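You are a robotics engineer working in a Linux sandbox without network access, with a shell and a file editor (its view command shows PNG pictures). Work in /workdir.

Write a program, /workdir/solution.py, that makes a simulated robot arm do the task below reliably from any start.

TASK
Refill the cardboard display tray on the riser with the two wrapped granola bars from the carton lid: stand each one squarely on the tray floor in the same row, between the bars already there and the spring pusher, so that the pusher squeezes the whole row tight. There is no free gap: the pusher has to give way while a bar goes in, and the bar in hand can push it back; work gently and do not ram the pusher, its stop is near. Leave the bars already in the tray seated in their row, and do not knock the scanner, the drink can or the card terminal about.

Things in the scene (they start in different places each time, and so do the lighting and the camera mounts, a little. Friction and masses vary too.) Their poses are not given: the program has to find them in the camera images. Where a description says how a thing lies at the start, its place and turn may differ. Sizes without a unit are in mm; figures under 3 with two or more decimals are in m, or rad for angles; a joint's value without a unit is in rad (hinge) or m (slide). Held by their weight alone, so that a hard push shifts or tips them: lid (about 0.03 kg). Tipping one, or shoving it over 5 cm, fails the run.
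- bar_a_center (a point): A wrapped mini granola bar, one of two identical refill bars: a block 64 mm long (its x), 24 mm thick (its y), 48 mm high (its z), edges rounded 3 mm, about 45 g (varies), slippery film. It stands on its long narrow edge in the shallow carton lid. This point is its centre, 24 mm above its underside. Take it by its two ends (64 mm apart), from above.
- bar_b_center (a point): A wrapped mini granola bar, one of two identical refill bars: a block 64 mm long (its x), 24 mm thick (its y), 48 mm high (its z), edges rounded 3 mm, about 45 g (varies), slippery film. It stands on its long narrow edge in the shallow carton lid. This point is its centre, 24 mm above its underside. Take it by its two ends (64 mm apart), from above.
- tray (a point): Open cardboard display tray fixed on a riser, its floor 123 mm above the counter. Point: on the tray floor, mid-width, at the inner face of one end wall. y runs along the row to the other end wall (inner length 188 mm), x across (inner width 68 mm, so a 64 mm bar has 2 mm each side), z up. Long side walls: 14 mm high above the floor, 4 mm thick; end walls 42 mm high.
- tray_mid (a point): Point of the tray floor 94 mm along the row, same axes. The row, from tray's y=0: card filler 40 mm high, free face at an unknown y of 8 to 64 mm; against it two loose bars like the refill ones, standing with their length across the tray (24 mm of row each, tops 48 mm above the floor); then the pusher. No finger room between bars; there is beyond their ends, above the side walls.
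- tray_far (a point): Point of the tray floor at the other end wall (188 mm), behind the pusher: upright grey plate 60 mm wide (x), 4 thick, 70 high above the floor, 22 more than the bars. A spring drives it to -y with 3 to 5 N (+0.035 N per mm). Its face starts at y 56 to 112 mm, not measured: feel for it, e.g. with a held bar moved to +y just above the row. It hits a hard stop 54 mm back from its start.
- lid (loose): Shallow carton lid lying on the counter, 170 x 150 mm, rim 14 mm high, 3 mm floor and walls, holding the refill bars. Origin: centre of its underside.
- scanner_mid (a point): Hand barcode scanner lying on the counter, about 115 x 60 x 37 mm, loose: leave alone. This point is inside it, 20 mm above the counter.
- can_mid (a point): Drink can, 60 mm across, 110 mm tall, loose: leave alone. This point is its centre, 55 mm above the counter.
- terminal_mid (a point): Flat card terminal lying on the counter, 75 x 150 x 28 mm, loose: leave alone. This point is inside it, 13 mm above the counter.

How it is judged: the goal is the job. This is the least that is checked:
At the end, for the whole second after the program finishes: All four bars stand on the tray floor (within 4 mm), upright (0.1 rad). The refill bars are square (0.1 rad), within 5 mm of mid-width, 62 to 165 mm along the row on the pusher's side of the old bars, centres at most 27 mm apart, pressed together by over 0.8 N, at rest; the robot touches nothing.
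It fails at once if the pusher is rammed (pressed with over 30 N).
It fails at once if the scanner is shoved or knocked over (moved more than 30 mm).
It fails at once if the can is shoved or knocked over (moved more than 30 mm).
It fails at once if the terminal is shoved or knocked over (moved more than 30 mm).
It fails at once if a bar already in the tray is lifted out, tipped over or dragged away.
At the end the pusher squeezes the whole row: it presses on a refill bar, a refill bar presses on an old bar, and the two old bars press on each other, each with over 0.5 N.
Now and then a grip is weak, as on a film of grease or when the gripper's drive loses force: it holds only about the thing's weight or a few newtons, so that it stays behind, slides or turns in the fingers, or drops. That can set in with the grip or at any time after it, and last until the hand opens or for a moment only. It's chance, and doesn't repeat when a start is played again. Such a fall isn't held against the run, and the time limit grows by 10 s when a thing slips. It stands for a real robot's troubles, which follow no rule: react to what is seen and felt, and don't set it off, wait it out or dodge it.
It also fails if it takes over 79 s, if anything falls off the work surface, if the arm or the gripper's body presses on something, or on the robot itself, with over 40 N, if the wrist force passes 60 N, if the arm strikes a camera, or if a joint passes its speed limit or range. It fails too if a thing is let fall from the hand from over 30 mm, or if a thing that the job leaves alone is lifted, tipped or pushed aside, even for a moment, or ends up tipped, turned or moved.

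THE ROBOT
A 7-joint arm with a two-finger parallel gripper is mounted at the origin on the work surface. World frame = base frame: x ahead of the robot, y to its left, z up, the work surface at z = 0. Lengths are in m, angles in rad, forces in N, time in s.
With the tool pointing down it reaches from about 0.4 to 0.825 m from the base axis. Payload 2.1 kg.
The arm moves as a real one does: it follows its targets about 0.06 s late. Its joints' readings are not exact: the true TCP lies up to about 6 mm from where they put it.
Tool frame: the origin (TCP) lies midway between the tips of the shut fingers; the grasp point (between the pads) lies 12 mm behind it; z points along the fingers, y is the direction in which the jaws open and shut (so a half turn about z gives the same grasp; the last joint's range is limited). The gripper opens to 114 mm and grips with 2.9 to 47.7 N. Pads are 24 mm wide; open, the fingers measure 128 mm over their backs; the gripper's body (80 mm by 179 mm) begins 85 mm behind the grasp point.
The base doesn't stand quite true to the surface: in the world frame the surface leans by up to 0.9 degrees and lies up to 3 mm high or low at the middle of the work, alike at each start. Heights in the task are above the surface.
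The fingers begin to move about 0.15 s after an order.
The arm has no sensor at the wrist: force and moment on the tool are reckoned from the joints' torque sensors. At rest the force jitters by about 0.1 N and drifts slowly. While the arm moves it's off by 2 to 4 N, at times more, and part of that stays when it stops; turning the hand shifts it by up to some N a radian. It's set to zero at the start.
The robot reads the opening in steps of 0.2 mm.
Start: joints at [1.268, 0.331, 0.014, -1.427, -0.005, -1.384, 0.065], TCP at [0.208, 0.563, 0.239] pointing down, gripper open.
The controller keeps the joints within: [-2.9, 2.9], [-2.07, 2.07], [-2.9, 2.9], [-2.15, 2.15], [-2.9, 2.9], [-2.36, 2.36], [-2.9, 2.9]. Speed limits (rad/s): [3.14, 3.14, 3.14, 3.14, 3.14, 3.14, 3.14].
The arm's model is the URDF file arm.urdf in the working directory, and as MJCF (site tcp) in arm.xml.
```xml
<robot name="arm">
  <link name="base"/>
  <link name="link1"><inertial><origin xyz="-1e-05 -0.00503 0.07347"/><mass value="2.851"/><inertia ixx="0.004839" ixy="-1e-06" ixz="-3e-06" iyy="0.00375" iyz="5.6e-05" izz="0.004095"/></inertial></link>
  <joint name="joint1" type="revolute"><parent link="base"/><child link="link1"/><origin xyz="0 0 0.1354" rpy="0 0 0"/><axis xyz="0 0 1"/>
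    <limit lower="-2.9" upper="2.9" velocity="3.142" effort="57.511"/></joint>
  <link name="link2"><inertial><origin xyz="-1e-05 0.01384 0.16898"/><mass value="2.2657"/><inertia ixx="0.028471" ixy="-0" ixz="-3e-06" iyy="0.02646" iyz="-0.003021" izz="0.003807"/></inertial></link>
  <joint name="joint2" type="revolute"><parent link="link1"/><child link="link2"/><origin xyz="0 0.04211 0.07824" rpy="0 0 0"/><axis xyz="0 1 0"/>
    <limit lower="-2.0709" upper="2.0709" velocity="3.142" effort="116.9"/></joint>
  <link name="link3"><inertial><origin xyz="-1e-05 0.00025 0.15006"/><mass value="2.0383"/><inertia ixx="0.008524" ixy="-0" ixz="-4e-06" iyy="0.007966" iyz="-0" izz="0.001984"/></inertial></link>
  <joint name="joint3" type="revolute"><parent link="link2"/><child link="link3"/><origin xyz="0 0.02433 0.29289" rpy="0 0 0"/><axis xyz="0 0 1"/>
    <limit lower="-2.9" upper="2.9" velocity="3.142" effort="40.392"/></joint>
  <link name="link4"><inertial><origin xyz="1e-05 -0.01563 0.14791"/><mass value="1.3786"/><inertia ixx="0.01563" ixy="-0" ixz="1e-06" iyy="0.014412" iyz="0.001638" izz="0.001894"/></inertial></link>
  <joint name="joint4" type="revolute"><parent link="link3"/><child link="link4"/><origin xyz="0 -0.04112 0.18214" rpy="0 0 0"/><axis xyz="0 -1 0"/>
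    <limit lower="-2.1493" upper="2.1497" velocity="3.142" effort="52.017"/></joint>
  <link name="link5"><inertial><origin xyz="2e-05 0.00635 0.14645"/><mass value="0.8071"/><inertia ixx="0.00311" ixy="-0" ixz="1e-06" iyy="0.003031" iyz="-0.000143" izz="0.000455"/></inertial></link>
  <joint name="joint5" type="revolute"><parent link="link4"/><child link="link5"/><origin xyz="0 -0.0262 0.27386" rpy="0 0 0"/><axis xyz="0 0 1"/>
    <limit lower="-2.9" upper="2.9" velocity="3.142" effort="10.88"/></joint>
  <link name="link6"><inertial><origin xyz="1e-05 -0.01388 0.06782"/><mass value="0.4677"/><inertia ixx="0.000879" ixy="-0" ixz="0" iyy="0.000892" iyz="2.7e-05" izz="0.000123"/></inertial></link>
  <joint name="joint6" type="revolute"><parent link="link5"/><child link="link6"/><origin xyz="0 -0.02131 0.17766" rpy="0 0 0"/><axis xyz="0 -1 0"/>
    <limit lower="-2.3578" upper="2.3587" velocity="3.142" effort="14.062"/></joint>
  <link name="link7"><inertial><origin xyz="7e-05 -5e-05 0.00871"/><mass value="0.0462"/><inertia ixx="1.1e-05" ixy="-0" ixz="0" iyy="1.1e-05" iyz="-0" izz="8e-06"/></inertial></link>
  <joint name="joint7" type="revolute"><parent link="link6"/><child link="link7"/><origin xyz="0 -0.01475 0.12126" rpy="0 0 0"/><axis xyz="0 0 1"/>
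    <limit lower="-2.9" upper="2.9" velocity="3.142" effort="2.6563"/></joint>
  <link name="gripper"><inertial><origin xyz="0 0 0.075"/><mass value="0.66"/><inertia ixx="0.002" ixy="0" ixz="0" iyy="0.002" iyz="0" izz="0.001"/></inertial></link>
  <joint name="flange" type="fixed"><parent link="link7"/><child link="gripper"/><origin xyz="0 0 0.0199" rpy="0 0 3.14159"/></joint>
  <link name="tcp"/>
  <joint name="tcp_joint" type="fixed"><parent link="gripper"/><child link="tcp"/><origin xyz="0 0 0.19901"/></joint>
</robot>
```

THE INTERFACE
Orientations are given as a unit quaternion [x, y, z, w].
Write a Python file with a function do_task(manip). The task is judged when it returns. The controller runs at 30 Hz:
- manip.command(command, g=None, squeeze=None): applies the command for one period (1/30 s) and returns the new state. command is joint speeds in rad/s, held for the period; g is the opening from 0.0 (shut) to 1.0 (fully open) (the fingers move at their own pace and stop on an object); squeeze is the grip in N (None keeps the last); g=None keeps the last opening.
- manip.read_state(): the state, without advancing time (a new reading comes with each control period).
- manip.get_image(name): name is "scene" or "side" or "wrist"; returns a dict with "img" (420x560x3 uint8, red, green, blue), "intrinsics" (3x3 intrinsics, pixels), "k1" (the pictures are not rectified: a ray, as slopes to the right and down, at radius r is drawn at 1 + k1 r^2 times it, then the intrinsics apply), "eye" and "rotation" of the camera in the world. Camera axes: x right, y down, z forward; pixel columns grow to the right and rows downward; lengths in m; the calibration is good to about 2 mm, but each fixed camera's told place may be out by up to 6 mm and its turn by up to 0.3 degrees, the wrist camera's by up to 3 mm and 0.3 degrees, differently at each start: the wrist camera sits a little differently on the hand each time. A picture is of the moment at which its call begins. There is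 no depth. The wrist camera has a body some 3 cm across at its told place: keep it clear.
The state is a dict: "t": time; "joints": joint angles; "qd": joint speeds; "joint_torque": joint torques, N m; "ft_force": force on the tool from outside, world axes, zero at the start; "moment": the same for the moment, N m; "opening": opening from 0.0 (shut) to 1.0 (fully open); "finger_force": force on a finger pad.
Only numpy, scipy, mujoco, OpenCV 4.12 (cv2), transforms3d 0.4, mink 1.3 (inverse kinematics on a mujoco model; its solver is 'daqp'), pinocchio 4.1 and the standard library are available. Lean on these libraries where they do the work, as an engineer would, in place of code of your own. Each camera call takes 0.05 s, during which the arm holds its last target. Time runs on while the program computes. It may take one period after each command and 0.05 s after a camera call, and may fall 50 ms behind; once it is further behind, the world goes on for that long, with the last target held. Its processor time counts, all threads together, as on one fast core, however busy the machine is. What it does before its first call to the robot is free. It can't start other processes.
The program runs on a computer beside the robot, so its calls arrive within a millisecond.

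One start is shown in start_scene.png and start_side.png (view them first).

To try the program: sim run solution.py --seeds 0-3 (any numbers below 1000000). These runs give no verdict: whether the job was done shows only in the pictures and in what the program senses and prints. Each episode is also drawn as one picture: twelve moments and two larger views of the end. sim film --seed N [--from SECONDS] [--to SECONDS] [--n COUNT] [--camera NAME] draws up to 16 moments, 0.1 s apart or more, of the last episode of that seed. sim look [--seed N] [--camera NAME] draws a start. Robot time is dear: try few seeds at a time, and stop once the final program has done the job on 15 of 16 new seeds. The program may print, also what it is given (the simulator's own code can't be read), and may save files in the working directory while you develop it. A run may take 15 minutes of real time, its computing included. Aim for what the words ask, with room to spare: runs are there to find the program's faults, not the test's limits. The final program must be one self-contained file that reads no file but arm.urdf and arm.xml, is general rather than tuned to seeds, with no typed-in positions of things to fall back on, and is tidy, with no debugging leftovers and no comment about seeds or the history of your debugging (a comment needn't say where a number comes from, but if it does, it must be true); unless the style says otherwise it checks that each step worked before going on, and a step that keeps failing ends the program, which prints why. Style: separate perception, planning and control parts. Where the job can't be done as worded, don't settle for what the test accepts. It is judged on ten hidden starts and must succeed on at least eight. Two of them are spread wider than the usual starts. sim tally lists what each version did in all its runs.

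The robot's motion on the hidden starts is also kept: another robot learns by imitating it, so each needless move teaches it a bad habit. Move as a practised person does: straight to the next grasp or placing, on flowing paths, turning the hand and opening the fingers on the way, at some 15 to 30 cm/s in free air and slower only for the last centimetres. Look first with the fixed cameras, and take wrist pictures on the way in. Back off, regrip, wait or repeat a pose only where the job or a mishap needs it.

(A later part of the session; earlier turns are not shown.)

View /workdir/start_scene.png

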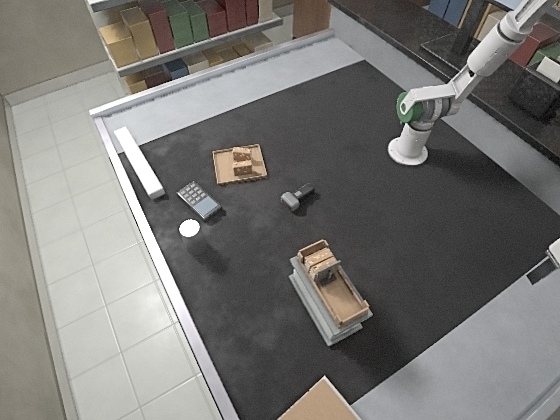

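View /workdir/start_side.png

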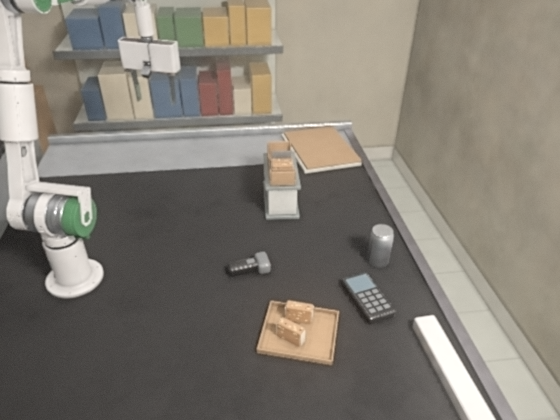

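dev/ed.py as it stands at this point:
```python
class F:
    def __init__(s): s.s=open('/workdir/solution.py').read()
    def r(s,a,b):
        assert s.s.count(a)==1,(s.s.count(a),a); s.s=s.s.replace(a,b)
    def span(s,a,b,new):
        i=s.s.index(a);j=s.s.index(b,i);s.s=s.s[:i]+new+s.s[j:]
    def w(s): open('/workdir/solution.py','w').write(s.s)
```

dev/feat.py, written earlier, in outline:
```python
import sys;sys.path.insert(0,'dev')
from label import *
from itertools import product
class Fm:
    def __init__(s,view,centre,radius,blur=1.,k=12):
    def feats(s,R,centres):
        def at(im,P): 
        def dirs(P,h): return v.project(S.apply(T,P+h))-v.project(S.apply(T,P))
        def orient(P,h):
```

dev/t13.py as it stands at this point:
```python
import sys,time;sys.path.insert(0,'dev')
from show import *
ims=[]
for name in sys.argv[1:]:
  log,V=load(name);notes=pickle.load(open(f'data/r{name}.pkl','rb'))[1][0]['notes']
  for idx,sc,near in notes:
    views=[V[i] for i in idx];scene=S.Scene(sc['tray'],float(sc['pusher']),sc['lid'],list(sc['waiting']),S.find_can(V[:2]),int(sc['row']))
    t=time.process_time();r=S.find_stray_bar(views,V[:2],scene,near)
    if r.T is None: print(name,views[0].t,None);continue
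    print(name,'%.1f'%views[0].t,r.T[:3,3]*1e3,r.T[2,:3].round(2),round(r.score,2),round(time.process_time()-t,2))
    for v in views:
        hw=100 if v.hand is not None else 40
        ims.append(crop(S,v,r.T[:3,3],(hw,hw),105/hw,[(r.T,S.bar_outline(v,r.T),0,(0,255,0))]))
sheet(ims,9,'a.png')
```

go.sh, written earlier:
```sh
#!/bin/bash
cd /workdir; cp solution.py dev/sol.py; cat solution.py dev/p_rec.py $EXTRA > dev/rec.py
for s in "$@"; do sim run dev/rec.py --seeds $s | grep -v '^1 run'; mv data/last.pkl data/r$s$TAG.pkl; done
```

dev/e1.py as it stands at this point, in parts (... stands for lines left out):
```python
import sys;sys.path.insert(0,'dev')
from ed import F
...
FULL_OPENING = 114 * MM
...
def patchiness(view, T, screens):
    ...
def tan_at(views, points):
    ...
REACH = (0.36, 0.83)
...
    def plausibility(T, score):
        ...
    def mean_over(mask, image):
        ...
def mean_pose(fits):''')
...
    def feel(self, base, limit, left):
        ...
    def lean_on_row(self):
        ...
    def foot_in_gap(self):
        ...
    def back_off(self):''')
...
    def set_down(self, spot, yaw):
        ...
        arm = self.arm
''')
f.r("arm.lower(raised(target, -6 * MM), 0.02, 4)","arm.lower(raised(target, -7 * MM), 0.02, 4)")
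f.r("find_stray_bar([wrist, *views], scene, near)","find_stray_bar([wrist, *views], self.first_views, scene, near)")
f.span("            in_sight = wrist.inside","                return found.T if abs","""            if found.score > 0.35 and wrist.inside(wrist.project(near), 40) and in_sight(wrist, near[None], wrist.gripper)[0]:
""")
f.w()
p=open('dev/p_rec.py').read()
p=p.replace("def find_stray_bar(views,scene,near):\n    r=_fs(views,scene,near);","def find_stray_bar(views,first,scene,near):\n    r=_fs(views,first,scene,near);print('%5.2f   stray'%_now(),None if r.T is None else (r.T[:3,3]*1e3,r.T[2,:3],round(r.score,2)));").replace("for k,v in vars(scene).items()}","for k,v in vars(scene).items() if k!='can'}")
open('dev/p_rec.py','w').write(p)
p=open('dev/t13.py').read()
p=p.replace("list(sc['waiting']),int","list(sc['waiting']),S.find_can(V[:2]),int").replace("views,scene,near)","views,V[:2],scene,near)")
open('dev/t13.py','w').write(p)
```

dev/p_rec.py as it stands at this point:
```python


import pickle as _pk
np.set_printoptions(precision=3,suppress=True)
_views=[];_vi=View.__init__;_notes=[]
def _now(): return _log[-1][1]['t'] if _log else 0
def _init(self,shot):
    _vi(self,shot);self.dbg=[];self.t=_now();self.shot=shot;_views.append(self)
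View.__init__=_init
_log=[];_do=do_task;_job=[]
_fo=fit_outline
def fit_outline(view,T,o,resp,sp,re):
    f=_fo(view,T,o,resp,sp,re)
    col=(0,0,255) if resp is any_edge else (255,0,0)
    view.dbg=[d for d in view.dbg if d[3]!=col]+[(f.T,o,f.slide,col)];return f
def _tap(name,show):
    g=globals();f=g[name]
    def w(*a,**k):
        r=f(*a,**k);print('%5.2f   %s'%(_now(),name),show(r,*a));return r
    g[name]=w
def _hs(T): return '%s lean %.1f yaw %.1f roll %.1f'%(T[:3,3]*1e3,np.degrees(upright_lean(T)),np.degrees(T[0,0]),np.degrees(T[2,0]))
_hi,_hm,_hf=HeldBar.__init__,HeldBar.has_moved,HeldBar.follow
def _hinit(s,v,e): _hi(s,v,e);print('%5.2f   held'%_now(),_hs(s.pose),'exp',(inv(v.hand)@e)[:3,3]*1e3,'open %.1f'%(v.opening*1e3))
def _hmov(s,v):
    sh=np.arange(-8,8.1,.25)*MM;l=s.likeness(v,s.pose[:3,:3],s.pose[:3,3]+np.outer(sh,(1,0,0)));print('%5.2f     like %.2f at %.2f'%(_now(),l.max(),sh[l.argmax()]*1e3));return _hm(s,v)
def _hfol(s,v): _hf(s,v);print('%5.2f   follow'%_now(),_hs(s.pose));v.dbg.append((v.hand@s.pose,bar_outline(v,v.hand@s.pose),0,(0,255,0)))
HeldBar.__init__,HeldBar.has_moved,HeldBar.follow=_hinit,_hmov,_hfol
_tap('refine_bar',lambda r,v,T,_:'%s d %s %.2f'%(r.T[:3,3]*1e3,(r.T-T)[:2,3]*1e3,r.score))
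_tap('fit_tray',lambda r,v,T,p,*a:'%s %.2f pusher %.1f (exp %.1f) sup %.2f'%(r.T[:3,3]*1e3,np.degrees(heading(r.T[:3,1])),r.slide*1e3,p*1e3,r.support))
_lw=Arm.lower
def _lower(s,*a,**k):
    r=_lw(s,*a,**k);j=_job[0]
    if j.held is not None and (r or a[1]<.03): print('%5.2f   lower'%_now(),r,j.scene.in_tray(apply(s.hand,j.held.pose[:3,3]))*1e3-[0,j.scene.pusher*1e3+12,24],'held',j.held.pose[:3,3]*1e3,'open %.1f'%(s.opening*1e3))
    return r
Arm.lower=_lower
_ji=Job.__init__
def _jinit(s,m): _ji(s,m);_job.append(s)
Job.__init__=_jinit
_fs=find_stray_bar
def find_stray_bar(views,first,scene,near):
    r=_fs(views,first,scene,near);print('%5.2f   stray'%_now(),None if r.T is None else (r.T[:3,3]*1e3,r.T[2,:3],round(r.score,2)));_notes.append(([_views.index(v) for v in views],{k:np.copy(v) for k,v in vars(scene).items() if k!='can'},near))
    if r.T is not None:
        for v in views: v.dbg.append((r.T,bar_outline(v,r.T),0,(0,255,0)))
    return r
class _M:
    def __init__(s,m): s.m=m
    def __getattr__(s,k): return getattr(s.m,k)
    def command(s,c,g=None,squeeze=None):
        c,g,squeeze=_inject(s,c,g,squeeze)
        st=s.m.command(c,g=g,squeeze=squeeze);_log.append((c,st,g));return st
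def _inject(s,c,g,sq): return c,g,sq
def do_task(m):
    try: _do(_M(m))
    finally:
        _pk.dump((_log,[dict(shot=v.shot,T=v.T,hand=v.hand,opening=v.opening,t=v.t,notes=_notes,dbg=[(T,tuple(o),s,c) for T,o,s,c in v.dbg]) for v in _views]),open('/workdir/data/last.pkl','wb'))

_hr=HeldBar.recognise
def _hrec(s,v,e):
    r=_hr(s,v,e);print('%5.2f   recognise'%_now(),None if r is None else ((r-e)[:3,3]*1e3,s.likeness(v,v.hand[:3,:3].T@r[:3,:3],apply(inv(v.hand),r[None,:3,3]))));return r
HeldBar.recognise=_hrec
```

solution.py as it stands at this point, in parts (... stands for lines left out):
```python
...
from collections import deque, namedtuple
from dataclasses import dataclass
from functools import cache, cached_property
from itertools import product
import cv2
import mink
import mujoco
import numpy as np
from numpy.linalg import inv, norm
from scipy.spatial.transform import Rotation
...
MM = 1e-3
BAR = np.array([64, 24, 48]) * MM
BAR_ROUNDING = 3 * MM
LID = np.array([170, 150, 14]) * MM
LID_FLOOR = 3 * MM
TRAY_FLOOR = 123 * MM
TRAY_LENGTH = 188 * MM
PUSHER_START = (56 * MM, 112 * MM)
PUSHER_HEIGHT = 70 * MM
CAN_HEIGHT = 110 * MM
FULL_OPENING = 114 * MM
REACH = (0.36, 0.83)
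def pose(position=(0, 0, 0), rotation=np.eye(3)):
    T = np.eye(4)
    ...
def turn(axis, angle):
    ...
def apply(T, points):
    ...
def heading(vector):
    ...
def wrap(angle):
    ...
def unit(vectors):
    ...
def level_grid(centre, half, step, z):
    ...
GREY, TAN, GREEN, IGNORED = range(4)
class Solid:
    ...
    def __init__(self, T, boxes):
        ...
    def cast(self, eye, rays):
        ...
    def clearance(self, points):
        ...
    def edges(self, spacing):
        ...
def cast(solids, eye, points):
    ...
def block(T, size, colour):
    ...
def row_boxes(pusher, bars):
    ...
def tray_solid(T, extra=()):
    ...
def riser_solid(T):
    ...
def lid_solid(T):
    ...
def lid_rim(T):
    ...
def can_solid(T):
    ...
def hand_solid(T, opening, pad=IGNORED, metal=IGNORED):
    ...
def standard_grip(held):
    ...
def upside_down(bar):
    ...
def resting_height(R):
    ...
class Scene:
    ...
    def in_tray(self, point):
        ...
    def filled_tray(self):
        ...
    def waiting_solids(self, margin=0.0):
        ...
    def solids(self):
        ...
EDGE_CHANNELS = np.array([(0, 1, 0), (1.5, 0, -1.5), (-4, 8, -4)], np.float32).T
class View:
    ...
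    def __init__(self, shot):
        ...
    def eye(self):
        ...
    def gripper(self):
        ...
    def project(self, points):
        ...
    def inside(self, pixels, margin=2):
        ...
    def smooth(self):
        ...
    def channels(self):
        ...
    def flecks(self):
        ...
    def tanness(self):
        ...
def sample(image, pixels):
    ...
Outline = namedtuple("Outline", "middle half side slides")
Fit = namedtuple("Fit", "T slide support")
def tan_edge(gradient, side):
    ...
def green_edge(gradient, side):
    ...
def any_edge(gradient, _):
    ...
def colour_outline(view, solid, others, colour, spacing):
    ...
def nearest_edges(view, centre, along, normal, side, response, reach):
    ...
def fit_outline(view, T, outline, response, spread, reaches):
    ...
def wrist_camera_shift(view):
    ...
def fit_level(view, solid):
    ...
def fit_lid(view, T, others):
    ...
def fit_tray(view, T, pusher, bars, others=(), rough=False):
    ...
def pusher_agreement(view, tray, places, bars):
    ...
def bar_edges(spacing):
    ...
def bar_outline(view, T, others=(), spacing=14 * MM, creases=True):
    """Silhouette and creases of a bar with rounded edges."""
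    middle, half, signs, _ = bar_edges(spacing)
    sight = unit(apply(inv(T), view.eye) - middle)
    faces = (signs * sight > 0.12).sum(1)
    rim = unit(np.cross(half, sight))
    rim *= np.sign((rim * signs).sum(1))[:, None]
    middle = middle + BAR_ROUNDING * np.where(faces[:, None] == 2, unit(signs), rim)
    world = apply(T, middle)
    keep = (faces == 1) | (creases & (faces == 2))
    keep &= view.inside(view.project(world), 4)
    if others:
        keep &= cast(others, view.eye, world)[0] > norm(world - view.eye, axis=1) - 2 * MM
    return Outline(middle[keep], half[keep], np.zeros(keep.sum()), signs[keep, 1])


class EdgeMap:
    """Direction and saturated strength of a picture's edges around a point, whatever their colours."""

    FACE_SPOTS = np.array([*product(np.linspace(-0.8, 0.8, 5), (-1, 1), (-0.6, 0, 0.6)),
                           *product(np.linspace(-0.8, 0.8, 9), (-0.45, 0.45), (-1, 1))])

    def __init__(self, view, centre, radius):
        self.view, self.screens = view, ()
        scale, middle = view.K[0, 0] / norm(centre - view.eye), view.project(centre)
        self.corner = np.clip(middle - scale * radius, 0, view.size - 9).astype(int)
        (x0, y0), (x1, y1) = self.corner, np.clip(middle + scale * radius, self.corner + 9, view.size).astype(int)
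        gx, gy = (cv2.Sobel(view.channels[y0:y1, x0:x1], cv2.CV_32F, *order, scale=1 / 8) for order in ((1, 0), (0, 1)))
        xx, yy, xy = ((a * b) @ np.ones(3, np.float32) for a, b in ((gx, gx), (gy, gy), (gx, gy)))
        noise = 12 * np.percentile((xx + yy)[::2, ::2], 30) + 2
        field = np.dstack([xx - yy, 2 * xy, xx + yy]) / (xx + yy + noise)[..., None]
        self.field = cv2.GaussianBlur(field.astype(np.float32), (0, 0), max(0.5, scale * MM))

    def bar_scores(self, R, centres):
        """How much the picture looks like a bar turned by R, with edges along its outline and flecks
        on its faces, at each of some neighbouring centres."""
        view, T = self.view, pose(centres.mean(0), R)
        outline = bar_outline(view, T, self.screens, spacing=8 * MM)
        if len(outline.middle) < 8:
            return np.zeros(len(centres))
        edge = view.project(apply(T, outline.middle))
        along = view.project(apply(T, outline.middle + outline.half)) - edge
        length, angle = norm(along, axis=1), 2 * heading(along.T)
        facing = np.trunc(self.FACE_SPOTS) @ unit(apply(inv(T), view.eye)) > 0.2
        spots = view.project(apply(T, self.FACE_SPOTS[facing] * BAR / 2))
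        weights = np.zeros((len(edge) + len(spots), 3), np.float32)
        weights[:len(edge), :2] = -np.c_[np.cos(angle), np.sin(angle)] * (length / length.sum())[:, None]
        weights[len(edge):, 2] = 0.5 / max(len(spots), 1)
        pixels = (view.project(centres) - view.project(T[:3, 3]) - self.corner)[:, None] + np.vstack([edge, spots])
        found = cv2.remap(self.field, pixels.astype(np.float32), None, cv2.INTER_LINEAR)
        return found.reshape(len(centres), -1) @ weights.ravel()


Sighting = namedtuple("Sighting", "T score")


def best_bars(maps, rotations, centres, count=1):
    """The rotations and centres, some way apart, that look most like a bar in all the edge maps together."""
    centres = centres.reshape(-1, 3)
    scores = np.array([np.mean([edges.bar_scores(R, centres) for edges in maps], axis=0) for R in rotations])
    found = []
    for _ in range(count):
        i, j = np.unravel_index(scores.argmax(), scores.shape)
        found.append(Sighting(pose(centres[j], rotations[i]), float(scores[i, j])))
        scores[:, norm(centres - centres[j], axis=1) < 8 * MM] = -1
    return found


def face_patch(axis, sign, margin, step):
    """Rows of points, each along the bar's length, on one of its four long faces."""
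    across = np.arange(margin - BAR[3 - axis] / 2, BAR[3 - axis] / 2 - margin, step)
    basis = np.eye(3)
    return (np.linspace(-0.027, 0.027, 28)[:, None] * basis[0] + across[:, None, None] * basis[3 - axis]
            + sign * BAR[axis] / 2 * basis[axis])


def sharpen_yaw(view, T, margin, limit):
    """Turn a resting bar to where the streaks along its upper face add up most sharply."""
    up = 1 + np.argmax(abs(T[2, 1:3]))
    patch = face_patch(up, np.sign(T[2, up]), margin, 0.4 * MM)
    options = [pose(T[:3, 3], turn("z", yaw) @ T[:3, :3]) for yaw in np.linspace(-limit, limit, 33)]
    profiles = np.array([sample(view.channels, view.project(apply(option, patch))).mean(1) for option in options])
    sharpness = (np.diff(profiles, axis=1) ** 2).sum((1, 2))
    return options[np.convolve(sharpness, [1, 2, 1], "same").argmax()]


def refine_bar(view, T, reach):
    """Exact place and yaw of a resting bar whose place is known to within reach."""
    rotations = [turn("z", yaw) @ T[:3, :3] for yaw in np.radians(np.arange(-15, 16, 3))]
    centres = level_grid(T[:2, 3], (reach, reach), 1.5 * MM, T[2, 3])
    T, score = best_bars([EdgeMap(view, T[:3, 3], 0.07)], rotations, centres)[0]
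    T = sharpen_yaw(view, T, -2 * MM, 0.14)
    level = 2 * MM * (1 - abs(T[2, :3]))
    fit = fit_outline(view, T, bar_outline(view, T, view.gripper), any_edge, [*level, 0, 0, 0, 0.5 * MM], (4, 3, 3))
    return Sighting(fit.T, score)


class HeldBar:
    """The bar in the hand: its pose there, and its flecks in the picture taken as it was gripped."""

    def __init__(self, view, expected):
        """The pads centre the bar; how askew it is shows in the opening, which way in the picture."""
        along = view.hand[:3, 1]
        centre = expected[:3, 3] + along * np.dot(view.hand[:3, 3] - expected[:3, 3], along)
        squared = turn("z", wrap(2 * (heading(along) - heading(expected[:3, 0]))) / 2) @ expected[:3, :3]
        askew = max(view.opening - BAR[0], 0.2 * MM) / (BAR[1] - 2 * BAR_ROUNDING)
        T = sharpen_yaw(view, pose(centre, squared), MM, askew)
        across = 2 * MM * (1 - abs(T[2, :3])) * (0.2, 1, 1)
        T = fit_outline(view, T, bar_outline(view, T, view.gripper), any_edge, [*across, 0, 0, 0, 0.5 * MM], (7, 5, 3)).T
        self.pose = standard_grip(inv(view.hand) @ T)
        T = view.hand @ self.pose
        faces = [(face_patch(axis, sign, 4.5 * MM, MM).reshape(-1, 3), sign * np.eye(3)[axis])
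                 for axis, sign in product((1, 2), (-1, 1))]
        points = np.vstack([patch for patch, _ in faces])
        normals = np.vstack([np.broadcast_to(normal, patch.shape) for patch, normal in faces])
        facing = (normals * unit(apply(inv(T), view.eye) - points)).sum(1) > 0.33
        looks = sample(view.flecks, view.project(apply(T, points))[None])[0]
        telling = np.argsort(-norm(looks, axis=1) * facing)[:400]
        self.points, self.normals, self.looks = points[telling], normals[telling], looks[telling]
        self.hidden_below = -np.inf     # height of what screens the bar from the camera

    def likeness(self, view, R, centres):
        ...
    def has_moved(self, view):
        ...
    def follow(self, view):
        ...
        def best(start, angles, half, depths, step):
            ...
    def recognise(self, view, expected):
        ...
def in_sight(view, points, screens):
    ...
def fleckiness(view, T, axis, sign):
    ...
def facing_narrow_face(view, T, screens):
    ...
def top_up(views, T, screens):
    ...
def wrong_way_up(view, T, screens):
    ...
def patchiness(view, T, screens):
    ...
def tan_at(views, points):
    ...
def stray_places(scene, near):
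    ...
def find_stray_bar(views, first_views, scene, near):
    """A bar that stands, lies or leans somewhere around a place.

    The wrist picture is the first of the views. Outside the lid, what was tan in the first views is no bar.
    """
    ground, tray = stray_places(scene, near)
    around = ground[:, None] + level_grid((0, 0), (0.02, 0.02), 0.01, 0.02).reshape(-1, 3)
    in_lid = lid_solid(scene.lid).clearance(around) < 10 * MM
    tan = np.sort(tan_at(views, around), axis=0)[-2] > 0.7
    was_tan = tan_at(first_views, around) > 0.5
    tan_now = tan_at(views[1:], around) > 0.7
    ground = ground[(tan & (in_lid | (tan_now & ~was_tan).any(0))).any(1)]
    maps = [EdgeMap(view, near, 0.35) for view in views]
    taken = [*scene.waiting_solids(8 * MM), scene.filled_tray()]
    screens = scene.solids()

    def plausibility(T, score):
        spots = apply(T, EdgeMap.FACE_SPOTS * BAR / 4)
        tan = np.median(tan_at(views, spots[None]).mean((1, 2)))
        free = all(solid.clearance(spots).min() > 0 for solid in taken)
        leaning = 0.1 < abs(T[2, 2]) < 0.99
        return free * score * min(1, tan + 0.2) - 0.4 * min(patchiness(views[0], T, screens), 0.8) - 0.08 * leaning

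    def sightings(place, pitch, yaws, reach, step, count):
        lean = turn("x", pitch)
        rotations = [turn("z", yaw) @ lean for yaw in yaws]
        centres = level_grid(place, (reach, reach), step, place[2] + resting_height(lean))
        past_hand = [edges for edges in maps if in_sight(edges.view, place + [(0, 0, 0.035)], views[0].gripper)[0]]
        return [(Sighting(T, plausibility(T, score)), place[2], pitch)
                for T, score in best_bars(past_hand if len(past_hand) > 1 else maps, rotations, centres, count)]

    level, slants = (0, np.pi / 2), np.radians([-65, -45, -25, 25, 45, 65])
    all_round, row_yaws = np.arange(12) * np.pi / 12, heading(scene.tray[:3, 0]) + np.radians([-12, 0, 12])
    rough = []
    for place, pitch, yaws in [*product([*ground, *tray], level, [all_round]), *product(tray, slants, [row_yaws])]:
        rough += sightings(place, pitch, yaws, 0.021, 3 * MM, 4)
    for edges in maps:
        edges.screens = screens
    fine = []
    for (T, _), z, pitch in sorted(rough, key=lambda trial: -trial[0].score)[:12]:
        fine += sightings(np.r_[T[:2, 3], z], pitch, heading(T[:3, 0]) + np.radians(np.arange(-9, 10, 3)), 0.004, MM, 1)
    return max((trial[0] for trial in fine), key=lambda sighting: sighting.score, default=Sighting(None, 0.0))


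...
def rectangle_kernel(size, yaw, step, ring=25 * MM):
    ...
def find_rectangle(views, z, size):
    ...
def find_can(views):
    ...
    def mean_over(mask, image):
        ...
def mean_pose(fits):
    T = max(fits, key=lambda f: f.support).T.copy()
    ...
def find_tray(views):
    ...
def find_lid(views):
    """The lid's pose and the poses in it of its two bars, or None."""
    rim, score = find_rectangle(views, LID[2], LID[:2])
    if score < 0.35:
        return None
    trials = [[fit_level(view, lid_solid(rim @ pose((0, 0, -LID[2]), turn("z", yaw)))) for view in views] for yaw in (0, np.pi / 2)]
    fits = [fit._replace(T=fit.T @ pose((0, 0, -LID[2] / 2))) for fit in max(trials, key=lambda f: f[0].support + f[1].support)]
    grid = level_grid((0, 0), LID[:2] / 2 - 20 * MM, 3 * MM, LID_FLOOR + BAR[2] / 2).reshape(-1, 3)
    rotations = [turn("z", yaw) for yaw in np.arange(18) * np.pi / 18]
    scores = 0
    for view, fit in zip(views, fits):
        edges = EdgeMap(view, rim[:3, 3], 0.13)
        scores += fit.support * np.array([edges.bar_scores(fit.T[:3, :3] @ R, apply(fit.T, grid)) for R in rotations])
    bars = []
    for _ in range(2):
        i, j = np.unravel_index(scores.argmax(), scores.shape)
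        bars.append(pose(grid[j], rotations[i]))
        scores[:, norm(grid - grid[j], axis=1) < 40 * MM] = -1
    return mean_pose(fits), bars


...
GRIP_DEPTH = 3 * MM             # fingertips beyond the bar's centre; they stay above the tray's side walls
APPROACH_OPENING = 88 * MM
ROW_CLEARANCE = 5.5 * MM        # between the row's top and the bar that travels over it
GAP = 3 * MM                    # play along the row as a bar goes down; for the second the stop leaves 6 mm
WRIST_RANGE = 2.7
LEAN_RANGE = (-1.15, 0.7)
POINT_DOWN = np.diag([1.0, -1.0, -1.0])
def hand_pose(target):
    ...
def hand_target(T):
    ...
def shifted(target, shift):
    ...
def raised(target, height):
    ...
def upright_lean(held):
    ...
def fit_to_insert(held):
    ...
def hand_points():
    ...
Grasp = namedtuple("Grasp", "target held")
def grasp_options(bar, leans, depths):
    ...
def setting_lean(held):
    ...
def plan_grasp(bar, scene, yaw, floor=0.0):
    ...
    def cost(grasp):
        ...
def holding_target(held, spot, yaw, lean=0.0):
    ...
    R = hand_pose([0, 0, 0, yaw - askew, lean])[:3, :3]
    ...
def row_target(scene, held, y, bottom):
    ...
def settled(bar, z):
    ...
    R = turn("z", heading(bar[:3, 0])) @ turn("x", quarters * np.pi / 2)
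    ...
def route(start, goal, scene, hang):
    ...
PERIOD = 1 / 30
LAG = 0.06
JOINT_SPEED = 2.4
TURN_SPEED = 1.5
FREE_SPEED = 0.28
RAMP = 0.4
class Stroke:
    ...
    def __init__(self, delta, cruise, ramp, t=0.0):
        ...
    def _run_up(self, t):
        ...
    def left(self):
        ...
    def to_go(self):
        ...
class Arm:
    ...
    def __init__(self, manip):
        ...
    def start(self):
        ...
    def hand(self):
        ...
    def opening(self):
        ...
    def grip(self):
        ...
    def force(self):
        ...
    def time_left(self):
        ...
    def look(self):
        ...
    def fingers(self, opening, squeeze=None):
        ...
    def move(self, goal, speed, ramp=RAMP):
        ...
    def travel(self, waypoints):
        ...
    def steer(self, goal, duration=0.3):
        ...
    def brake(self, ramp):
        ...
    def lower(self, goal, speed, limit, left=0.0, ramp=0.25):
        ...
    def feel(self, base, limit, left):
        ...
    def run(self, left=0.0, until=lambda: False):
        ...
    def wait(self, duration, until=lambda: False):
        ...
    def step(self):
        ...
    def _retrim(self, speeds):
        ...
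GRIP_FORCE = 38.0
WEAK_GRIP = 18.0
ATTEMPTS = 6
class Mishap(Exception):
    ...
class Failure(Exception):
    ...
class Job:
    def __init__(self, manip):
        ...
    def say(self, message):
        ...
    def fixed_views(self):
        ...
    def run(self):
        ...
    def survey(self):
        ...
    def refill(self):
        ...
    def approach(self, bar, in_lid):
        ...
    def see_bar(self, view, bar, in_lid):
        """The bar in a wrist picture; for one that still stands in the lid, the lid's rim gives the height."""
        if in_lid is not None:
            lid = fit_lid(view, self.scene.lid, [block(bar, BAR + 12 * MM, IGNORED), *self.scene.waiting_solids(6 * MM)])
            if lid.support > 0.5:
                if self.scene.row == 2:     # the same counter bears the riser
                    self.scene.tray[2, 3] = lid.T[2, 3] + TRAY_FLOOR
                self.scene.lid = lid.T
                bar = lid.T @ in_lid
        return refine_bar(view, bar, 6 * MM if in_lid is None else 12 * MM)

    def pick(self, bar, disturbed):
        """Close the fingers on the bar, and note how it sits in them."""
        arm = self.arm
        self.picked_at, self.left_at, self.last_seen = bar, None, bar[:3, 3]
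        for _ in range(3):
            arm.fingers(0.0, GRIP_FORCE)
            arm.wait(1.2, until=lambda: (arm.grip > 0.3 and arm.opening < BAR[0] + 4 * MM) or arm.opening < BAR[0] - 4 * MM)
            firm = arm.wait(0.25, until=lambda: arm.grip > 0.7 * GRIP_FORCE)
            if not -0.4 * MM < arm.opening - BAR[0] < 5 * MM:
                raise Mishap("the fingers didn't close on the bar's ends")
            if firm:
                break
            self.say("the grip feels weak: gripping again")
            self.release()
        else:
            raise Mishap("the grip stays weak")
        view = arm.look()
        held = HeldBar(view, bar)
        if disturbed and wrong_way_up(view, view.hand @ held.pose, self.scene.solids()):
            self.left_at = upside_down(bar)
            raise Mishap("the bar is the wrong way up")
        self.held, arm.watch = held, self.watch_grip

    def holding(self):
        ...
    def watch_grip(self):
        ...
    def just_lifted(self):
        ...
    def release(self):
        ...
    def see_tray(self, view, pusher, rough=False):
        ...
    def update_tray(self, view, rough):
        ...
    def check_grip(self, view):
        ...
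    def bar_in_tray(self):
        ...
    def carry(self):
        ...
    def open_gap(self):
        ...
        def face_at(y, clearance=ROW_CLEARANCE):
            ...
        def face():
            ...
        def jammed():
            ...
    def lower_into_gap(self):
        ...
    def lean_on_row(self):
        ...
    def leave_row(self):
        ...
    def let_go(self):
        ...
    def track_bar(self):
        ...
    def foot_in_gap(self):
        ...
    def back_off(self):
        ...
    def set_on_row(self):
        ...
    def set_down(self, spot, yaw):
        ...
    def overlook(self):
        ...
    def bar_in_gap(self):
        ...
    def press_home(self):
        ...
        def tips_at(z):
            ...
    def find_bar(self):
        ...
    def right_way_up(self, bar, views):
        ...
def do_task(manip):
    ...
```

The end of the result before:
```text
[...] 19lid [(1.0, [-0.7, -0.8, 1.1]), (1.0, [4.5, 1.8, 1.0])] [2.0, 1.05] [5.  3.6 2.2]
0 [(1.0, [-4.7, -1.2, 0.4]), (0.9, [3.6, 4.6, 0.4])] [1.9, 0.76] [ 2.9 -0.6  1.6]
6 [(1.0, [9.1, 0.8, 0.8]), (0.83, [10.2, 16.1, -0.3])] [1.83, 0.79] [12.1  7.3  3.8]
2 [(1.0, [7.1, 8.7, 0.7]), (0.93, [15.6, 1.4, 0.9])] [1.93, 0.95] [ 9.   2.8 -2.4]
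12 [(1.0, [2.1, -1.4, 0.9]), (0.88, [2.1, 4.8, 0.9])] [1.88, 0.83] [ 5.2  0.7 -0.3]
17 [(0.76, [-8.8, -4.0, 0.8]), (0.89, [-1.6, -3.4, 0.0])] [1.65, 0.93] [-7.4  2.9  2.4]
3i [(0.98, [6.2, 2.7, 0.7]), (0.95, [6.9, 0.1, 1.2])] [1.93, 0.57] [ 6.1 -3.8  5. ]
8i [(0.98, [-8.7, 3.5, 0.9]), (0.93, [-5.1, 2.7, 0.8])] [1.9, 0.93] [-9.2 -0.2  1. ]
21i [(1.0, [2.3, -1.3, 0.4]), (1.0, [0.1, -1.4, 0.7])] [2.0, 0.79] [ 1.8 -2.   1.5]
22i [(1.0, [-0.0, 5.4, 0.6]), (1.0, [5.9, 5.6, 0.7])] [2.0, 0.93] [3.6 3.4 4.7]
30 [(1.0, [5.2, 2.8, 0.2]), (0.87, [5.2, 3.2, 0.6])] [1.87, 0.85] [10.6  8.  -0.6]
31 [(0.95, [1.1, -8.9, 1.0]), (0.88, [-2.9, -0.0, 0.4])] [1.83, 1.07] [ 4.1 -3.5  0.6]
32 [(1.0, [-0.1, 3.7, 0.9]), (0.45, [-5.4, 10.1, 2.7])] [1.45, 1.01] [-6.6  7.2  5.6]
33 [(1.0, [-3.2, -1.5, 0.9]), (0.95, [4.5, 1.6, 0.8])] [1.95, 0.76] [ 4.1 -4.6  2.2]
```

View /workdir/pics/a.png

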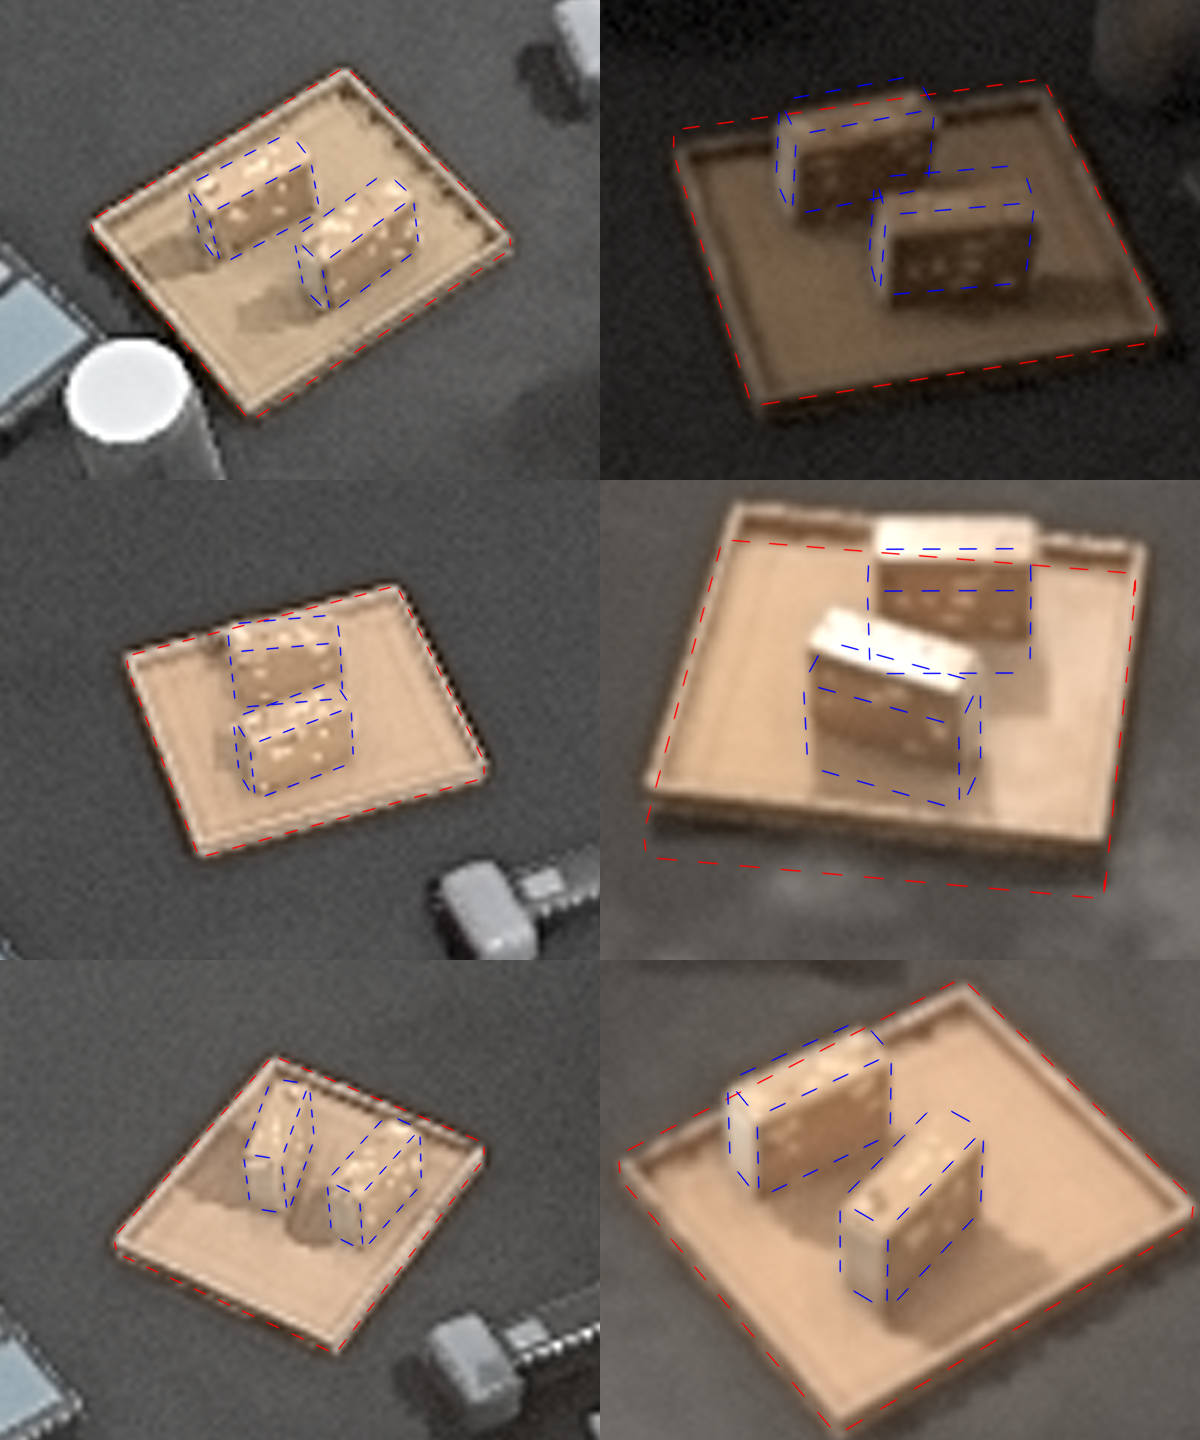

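```bash
cd /workdir && cp solution.py dev/v11.py && cat > dev/e3.py <<'EOF'
import sys;sys.path.insert(0,'dev')
from ed import F
f=F()
f.span('class EdgeMap','Sighting = namedtuple','''class EdgeMap:
    """Direction and saturated strength of a picture's edges around a point, and its thin pale lines."""

    FACE_SPOTS = np.array([*product(np.linspace(-0.8, 0.8, 5), (-1, 1), (-0.6, 0, 0.6)),
                           *product(np.linspace(-0.8, 0.8, 7), (-0.45, 0.45), (-1, 1))])

    def __init__(self, view, centre, radius):
        self.view, self.screens = view, ()
        scale, middle = view.K[0, 0] / norm(centre - view.eye), view.project(centre)
        self.corner = np.clip(middle - scale * radius, 0, view.size - 9).astype(int)
        (x0, y0), (x1, y1) = self.corner, np.clip(middle + scale * radius, self.corner + 9, view.size).astype(int)
        gx, gy = (cv2.Sobel(view.channels[y0:y1, x0:x1], cv2.CV_32F, *order, scale=1 / 8) for order in ((1, 0), (0, 1)))
        xx, yy, xy = ((a * b) @ np.ones(3, np.float32) for a, b in ((gx, gx), (gy, gy), (gx, gy)))
        full = xx + yy + np.float32(12 * np.percentile((xx + yy)[::2, ::2], 30) + 2)
        red, _, blue = cv2.split(view.smooth[y0:y1, x0:x1] + 10)
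        pale = np.log(blue / red)
        pale = np.tanh((pale - cv2.GaussianBlur(pale, (0, 0), max(1.5, scale * 3 * MM))) / 0.06)
        field = cv2.merge([(xx - yy) / full, 2 * xy / full, (xx + yy) / full, pale])
        self.field = cv2.GaussianBlur(field, (0, 0), max(0.5, scale * MM))

    def bar_scores(self, R, centres):
        """How much the picture looks like a bar turned by R at each of some neighbouring centres: with edges along
        its outline that stop at its ends, with flecks but no long edges on its faces, and with pale end seals."""
        view, T = self.view, pose(centres.mean(0), R)
        outline = bar_outline(view, T, self.screens, spacing=8 * MM)
        if len(outline.middle) < 8:
            return np.zeros(len(centres))
        sight, lengthwise = unit(apply(inv(T), view.eye)), np.array([MM, 0, 0])
        long = outline.half[:, 0] != 0
        beyond = outline.middle[long & (abs(outline.middle[:, 0]) > 12 * MM)]
        beyond = beyond + 24 * np.sign(beyond) * lengthwise
        faces = self.FACE_SPOTS[np.trunc(self.FACE_SPOTS) @ sight > 0.2] * BAR / 2
        axis = 1 + np.argmax(abs(sight[1:]))
        seals = face_patch(axis, np.sign(sight[axis]) * (1 - 5 * MM / BAR[axis]), 4 * MM, 4 * MM)[:, [0, -1]].reshape(-1, 3)
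        seals[:, 0] = np.sign(seals[:, 0]) * (BAR[0] / 2 - 0.4 * MM)

        groups = (outline.middle, beyond, faces, seals)
        points, counts = np.vstack(groups), [len(group) for group in groups]
        halves = np.vstack([outline.half, np.tile(lengthwise, (sum(counts[1:]), 1))])
        pixels = view.project(apply(T, points))
        along = view.project(apply(T, points + halves)) - pixels
        lengths = norm(along[:counts[0]], axis=1)
        aligned, strong, pale = np.repeat(self.WEIGHTS / np.maximum(counts, 1), counts, axis=1)
        aligned[:counts[0]] = lengths / lengths.sum() * np.where(long, 1, 1.3)
        angle = 2 * heading(along.T)
        weights = np.c_[-aligned * np.cos(angle), -aligned * np.sin(angle), strong, pale].astype(np.float32)
        pixels = (view.project(centres) - view.project(T[:3, 3]) - self.corner)[:, None] + pixels
        found = cv2.remap(self.field, pixels.astype(np.float32), None, cv2.INTER_LINEAR)
        return found.reshape(len(centres), -1) @ weights.ravel()


''')
f.r('''(-0.45, 0.45), (-1, 1))])
''','''(-0.45, 0.45), (-1, 1))])
    #                   outline, beyond, faces, seals
    WEIGHTS = np.array([(1.0, -0.2, -0.15, 0.0),    # edges along the bar
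                        (0.0, 0.0, 0.15, 0.0),      # edges of any direction
                        (0.0, 0.0, 0.0, 0.22)])     # paleness
''')
f.span('def sharpen_yaw','class HeldBar','''def refine_bar(view, T, reach):
    """Exact place and yaw of a resting bar whose place is known to within reach."""
    maps = [EdgeMap(view, T[:3, 3], reach + 0.06)]
    for yaws, half, step in ((np.arange(-16, 17, 4), reach, 1.5 * MM), (np.arange(-4, 4.1, 1), 2 * MM, 0.4 * MM)):
        rotations = [turn("z", yaw) @ T[:3, :3] for yaw in np.radians(yaws)]
        T, score = best_bars(maps, rotations, level_grid(T[:2, 3], (half, half), step, T[2, 3]))[0]
    return Sighting(T, score)


''')
f.span('''        T = sharpen_yaw(view, pose(centre''','''        self.pose = standard_grip''','''        rotations = [turn("z", yaw) @ squared for yaw in askew * np.array([-1, -0.7, 0, 0.7, 1])]
        centres = centre + np.outer(np.arange(-7, 7.1, 0.25) * MM, np.cross(along, (0, 0, 1)))
        T = best_bars([EdgeMap(view, centre, 0.065)], rotations, centres)[0].T
''')
f.r('''    fits = [fit._replace(T=fit.T @ pose((0, 0, -LID[2] / 2))) for fit in max(trials, key=lambda f: f[0].support + f[1].support)]
''','''    start = max(trials, key=lambda f: f[0].support + f[1].support)[0].T @ pose((0, 0, -LID[2] / 2))
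    fits = []
    for view in views:
        away = unit((start[:3, 3] - view.eye) * (1, 1, 0))
        fit = max((fit_level(view, lid_solid(pose(shift * away) @ start)) for shift in (0, -0.012, 0.012)), key=lambda f: f.support)
        fits.append(fit._replace(T=fit.T @ pose((0, 0, -LID[2] / 2))))
''')
f.r('''        scores += fit.support * np.array(''','''        trust = (fit.support * unit(view.eye - start[:3, 3])[2]) ** 2
        scores += trust * np.array(''')
f.w()
EOF
python dev/e3.py; dev/go.sh; cat > dev/bench.py <<'EOF'
import sys;sys.path.insert(0,'dev')
from feat import *
rng=np.random.default_rng(0);R={}
lids={}
for c in cases():
    v,T=c['v'],c['T'];v.channels
    if c['kind']=='lid' and c['name'] not in lids:
        L,bars=S.find_lid(c['V'][:2]);lids[c['name']]=bars
    if c['kind']=='lid':
        B=S.inv(c['lid'])@T;e=min((err(b,B) for b in lids[c['name']]),key=lambda e:S.norm(e[:2]));R.setdefault('fixed',[]).append((c['name'],c['view'],e,0,0))
    for k in range(2):
        t=time.process_time()
        if c['kind']=='held':
            P=T@S.pose((0,rng.uniform(-3,3)*MM,0),S.turn('z',rng.uniform(-.05,.05)));g=v.hand@S.HeldBar(v,P).pose;s=0
        else:
            P=T@S.pose((*rng.uniform(-5,5,2)*MM,0),S.turn('z',rng.uniform(-.15,.15)));g,s=S.refine_bar(v,P,.021 if c['kind']=='lid' else .008)
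        R.setdefault(c['kind'],[]).append((c['name'],c['view'],err(g,T)*[1,np.sign(S.apply(S.inv(T),v.eye)[1]),1],s,time.process_time()-t))
for k,r in R.items():
    e=np.array([x[2] for x in r]);print(k,len(r),'mean',e.mean(0).round(2),'sd',e.std(0).round(2),'score',np.percentile([x[3] for x in r],[0,50]).round(2),'t %.3f'%np.mean([x[4] for x in r]))
    for x in sorted(r,key=lambda x:-abs(x[2][1])-abs(x[2][2])/2)[:8:2]: print('    ',x[0],x[1],x[2].round(1))
EOF
python dev/bench.py; python dev/t13.py 12 3i 8i 22i 31 32 21i
```

```text
fixed 92 mean [ 0.15 -0.16 -0.35] sd [1.84 1.92 3.24] score [0. 0.] t 0.000
     11lid 5 [0.9 4.3 4. ]
     3i 3 [-0.5  3.8  4.5]
     32 15 [ 0.2 -4.1  3.5]
     32 7 [ 0.7 -4.   3. ]
lid 184 mean [0.01 0.2  0.28] sd [0.58 0.89 1.15] score [0.57 0.76] t 0.060
     2lid 5 [0.9 2.5 2.1]
     6 3 [ 0.1  1.8 -2.5]
     2lid 4 [1.  2.  1.7]
     30 3 [ 0.4 -1.7 -2.3]
held 80 mean [-0.04 -0.05 -0.17] sd [0.28 1.38 0.76] score [0. 0.] t 0.009
     0 14 [-0.  -8.6 -0.4]
     22i 23 [ 0.2 -1.9 -1.7]
     22i 23 [ 0.2 -1.8 -1.7]
     30 12 [ 0.  -2.1 -0.2]
row 4 mean [-1.39 -2.17 -4.83] sd [0.31 2.37 5.74] score [0.56 0.62] t 0.010
     31 25 [ -1.8  -4.7 -10.6]
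     22i 45 [-1.2  0.3  1.2]
12 19.9 [583.3018 310.1114 128.9331] [0. 1. 0.] 0.65 0.92
12 31.9 [565.2691 216.0702 177.0369] [0. 1. 0.] 0.82 0.92
12 38.9 [566.7484 231.9308 177.0369] [0. 1. 0.] 0.77 0.97
12 45.4 [567.7484 233.9308 177.0369] [0. 1. 0.] 0.75 0.93
12 52.2 [564.7484 220.9308 177.0369] [0. 1. 0.] 0.8 0.92
12 61.2 [569.7496 230.8568 191.6745] [ 0.   -0.42  0.91] 0.75 1.02
3i 30.9 [568.2159 250.3389 189.0978] [0. 0. 1.] 0.79 0.71
3i 34.1 None
8i 8.7 [706.6028 -72.5957   8.7293] [0. 1. 0.] 0.72 0.83
8i 10.7 [710.6028 -61.5957   8.7293] [0. 1. 0.] 0.89 1.15
8i 14.9 [711.6028 -62.5957   8.7293] [0. 1. 0.] 0.84 1.03
8i 19.0 [710.6028 -62.5957   8.7293] [0. 1. 0.] 0.84 1.04
8i 23.1 [710.6028 -62.5957   8.7293] [0. 1. 0.] 0.84 1.02
8i 27.2 [710.6028 -62.5957   8.7293] [0. 1. 0.] 0.83 1.05
8i 31.3 [710.6028 -62.5957   8.7293] [0. 1. 0.] 0.85 1.04
22i 8.2 [556.5622 166.8393 180.7929] [0. 1. 0.] 0.47 1.78
22i 37.0 [553.5883 194.9525 176.6895] [0. 1. 0.] 0.68 0.88
22i 45.9 [554.7213 193.7778 188.8264] [0. 0. 1.] 0.71 0.92
31 27.6 [469.7338 261.1241 189.0259] [0. 0. 1.] 0.73 0.84
32 7.3 [ 496.272  -180.807    24.5723] [0. 0. 1.] 0.63 1.64
21i 19.0 [ 608.0473 -182.4156   24.5477] [0. 0. 1.] 0.79 1.46
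```

```bash
cd /workdir && cat > dev/e3.py <<'EOF'
import sys;sys.path.insert(0,'dev')
from ed import F
f=F()
f.span('def refine_bar','class HeldBar','''def refine_bar(view, T, screens, reach, twist):
    """Exact place and yaw of a resting bar whose place across its length is known to within reach, and its yaw to within twist."""
    maps = [EdgeMap(view, T[:3, 3], 0.07, screens)]
    rough = np.linspace(-twist, twist, 2 * round(twist / 0.07) + 1), (9 * MM, reach), 1.5 * MM
    fine = np.linspace(-0.05, 0.05, 7), (1.5 * MM, 2 * MM), 0.5 * MM
    for yaws, half, step in (rough, fine):
        centres = T[:3, 3] + level_grid((0, 0), half, step, 0) @ turn("z", heading(T[:3, 0])).T
        T, score = best_bars(maps, [turn("z", yaw) @ T[:3, :3] for yaw in yaws], centres)[0]
    return Sighting(T, score)


''')
f.r('''    def __init__(self, view, centre, radius):
        self.view, self.screens = view, ()
''','''    def __init__(self, view, centre, radius, screens=(), fleck_weight=0.15):
        self.view, self.screens, self.fleck_weight = view, screens, fleck_weight
''')
f.span("    #                   outline, beyond","\n    def __init__(self, view, centre, radius","")
f.r('''        aligned, strong, pale = np.repeat(self.WEIGHTS / np.maximum(counts, 1), counts, axis=1)
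''','''        group_weights = [(1, -0.2, -0.15, 0), (0, 0, self.fleck_weight, 0), (0, 0, 0, 0.22)]
        aligned, strong, pale = np.repeat(group_weights / np.maximum(counts, 1), counts, axis=1)
''')
f.r("maps = [EdgeMap(view, near, 0.35) for view in views]","maps = [EdgeMap(view, near, 0.35, fleck_weight=0.55) for view in views]")
f.r("def __init__(self, view, expected):","def __init__(self, view, expected, screens):")
f.r("EdgeMap(view, centre, 0.065)]","EdgeMap(view, centre, 0.065, screens)]")
f.r('''        return refine_bar(view, bar, 6 * MM if in_lid is None else 12 * MM)
''','''            return refine_bar(view, bar, [], 16 * MM, 0.28)
        return refine_bar(view, bar, self.scene.solids(), 6 * MM, 0.07)
''')
f.r("held = HeldBar(view, bar)","held = HeldBar(view, bar, self.scene.solids() if disturbed else [])")
f.w()
p=open('dev/p_rec.py').read()
p=p.replace("def _hinit(s,v,e): _hi(s,v,e);","def _hinit(s,v,e,sc): _hi(s,v,e,sc);v.dbg.append((v.hand@s.pose,bar_outline(v,v.hand@s.pose),0,(0,0,255)));")
p=p.replace("lambda r,v,T,_:'%s d","lambda r,v,T,*_:(v.dbg.append((r.T,bar_outline(v,r.T),0,(0,0,255))) or '')+'%s d")
open('dev/p_rec.py','w').write(p)
p=open('dev/bench.py').read()
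p=p.replace("    for k in range(2):","""    scr=[]
    if T[2,3]>.15:
        n=pickle.load(open(f"data/r{c['name']}.pkl",'rb'))[1][0].get('notes')
        if not n or abs(T[2,3]-.189)>.004 or v.t<9 or (c['name']=='3i' and v.t>20): continue
        sc=n[-1][1];row=int(sc['row']) if c['name']!='3i' else 2;scr=[S.tray_solid(sc['tray'],S.row_boxes(float(sc['pusher'])-.024*(int(sc['row'])-row),row))]
    kind=c['kind']+('row' if scr else '')
    for k in range(2):""").replace("S.HeldBar(v,P)","S.HeldBar(v,P,scr)").replace("S.refine_bar(v,P,.021 if c['kind']=='lid' else .008)","S.refine_bar(v,P,scr,*((.016,.28) if c['kind']=='lid' else (.006,.07)))").replace("rng.uniform(-.15,.15)","rng.uniform(-.15,.15)*(.4 if scr else 1)").replace("R.setdefault(c['kind'],[])","R.setdefault(kind,[])")
open('dev/bench.py','w').write(p)
EOF
python dev/e3.py; dev/go.sh;python dev/bench.py; python dev/t13.py 12 3i 8i 22i 31 32 21i
```

```text
fixed 92 mean [ 0.15 -0.16 -0.35] sd [1.84 1.92 3.24] score [0. 0.] t 0.000
     11lid 5 [0.9 4.3 4. ]
     3i 3 [-0.5  3.8  4.5]
     32 15 [ 0.2 -4.1  3.5]
     32 7 [ 0.7 -4.   3. ]
lid 184 mean [-0.02  0.19  0.24] sd [0.58 0.91 1.16] score [0.55 0.75] t 0.041
     6 3 [ 0.1  2.1 -2.7]
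     2lid 4 [1.  2.1 1.7]
     30 3 [ 0.6 -1.7 -2.4]
     11lid 4 [-1.4  2.2 -1.1]
held 46 mean [ 0.01 -0.03 -0.15] sd [0.22 1.02 0.8 ] score [0. 0.] t 0.024
     22i 23 [ 0.2 -1.9 -1.7]
     2 11 [-0.3 -2.  -1.3]
     30 12 [ 0.  -2.3 -0.2]
     17 11 [ 0.4 -1.1  1.5]
rowrow 4 mean [ 0.17  0.56 -0.38] sd [1.48 0.5  0.8 ] score [0.56 0.64] t 0.007
     31 25 [ 1.7  1.1 -1.3]
     22i 45 [-1.3  0.2  0.4]
heldrow 12 mean [ 0.09 -0.33 -1.18] sd [0.15 0.81 0.98] score [0. 0.] t 0.008
     31 26 [ 0.1 -0.8 -2.7]
     31 26 [ 0.1 -0.7 -2.7]
     31 42 [ 0.  -1.1 -1. ]
     31 34 [ 0.2 -0.2 -2.2]
12 19.9 [568.0304 233.9308 188.9331] [0. 0. 1.] 0.91 0.99
12 31.9 [565.2691 216.0702 177.0369] [0. 1. 0.] 1.08 0.95
12 38.9 [566.7484 231.9308 177.0369] [0. 1. 0.] 1.06 1.0
12 45.4 [567.7484 234.9308 177.0369] [0. 1. 0.] 1.03 0.96
12 52.2 [564.7484 220.9308 177.0369] [0. 1. 0.] 1.06 0.95
12 61.2 [569.7496 230.8568 191.6745] [ 0.   -0.42  0.91] 1.0 1.01
3i 30.9 [568.2159 250.3389 189.0978] [0. 0. 1.] 1.05 0.72
3i 34.1 None
8i 8.7 [706.6028 -71.5957   8.7293] [0. 1. 0.] 1.01 0.86
8i 10.7 [710.6028 -61.5957   8.7293] [0. 1. 0.] 1.19 1.19
8i 14.9 [711.6028 -62.5957   8.7293] [0. 1. 0.] 1.13 1.09
8i 19.0 [710.6028 -62.5957   8.7293] [0. 1. 0.] 1.14 1.12
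8i 23.1 [710.6028 -62.5957   8.7293] [0. 1. 0.] 1.14 1.11
8i 27.2 [710.6028 -62.5957   8.7293] [0. 1. 0.] 1.13 1.11
8i 31.3 [710.6028 -62.5957   8.7293] [0. 1. 0.] 1.15 1.09
22i 8.2 [435.1399 -65.4537   9.7929] [0. 1. 0.] 0.77 1.9
22i 37.0 [553.5883 193.9525 176.6895] [0. 1. 0.] 0.98 0.95
22i 45.9 [554.7213 193.7778 188.8264] [0. 0. 1.] 0.98 1.01
31 27.6 [469.7338 261.1241 189.0259] [0. 0. 1.] 1.03 0.92
32 7.3 [ 496.272  -180.807    24.5723] [0. 0. 1.] 0.89 1.71
21i 19.0 [ 608.0473 -182.4156   24.5477] [0. 0. 1.] 1.05 1.68
```

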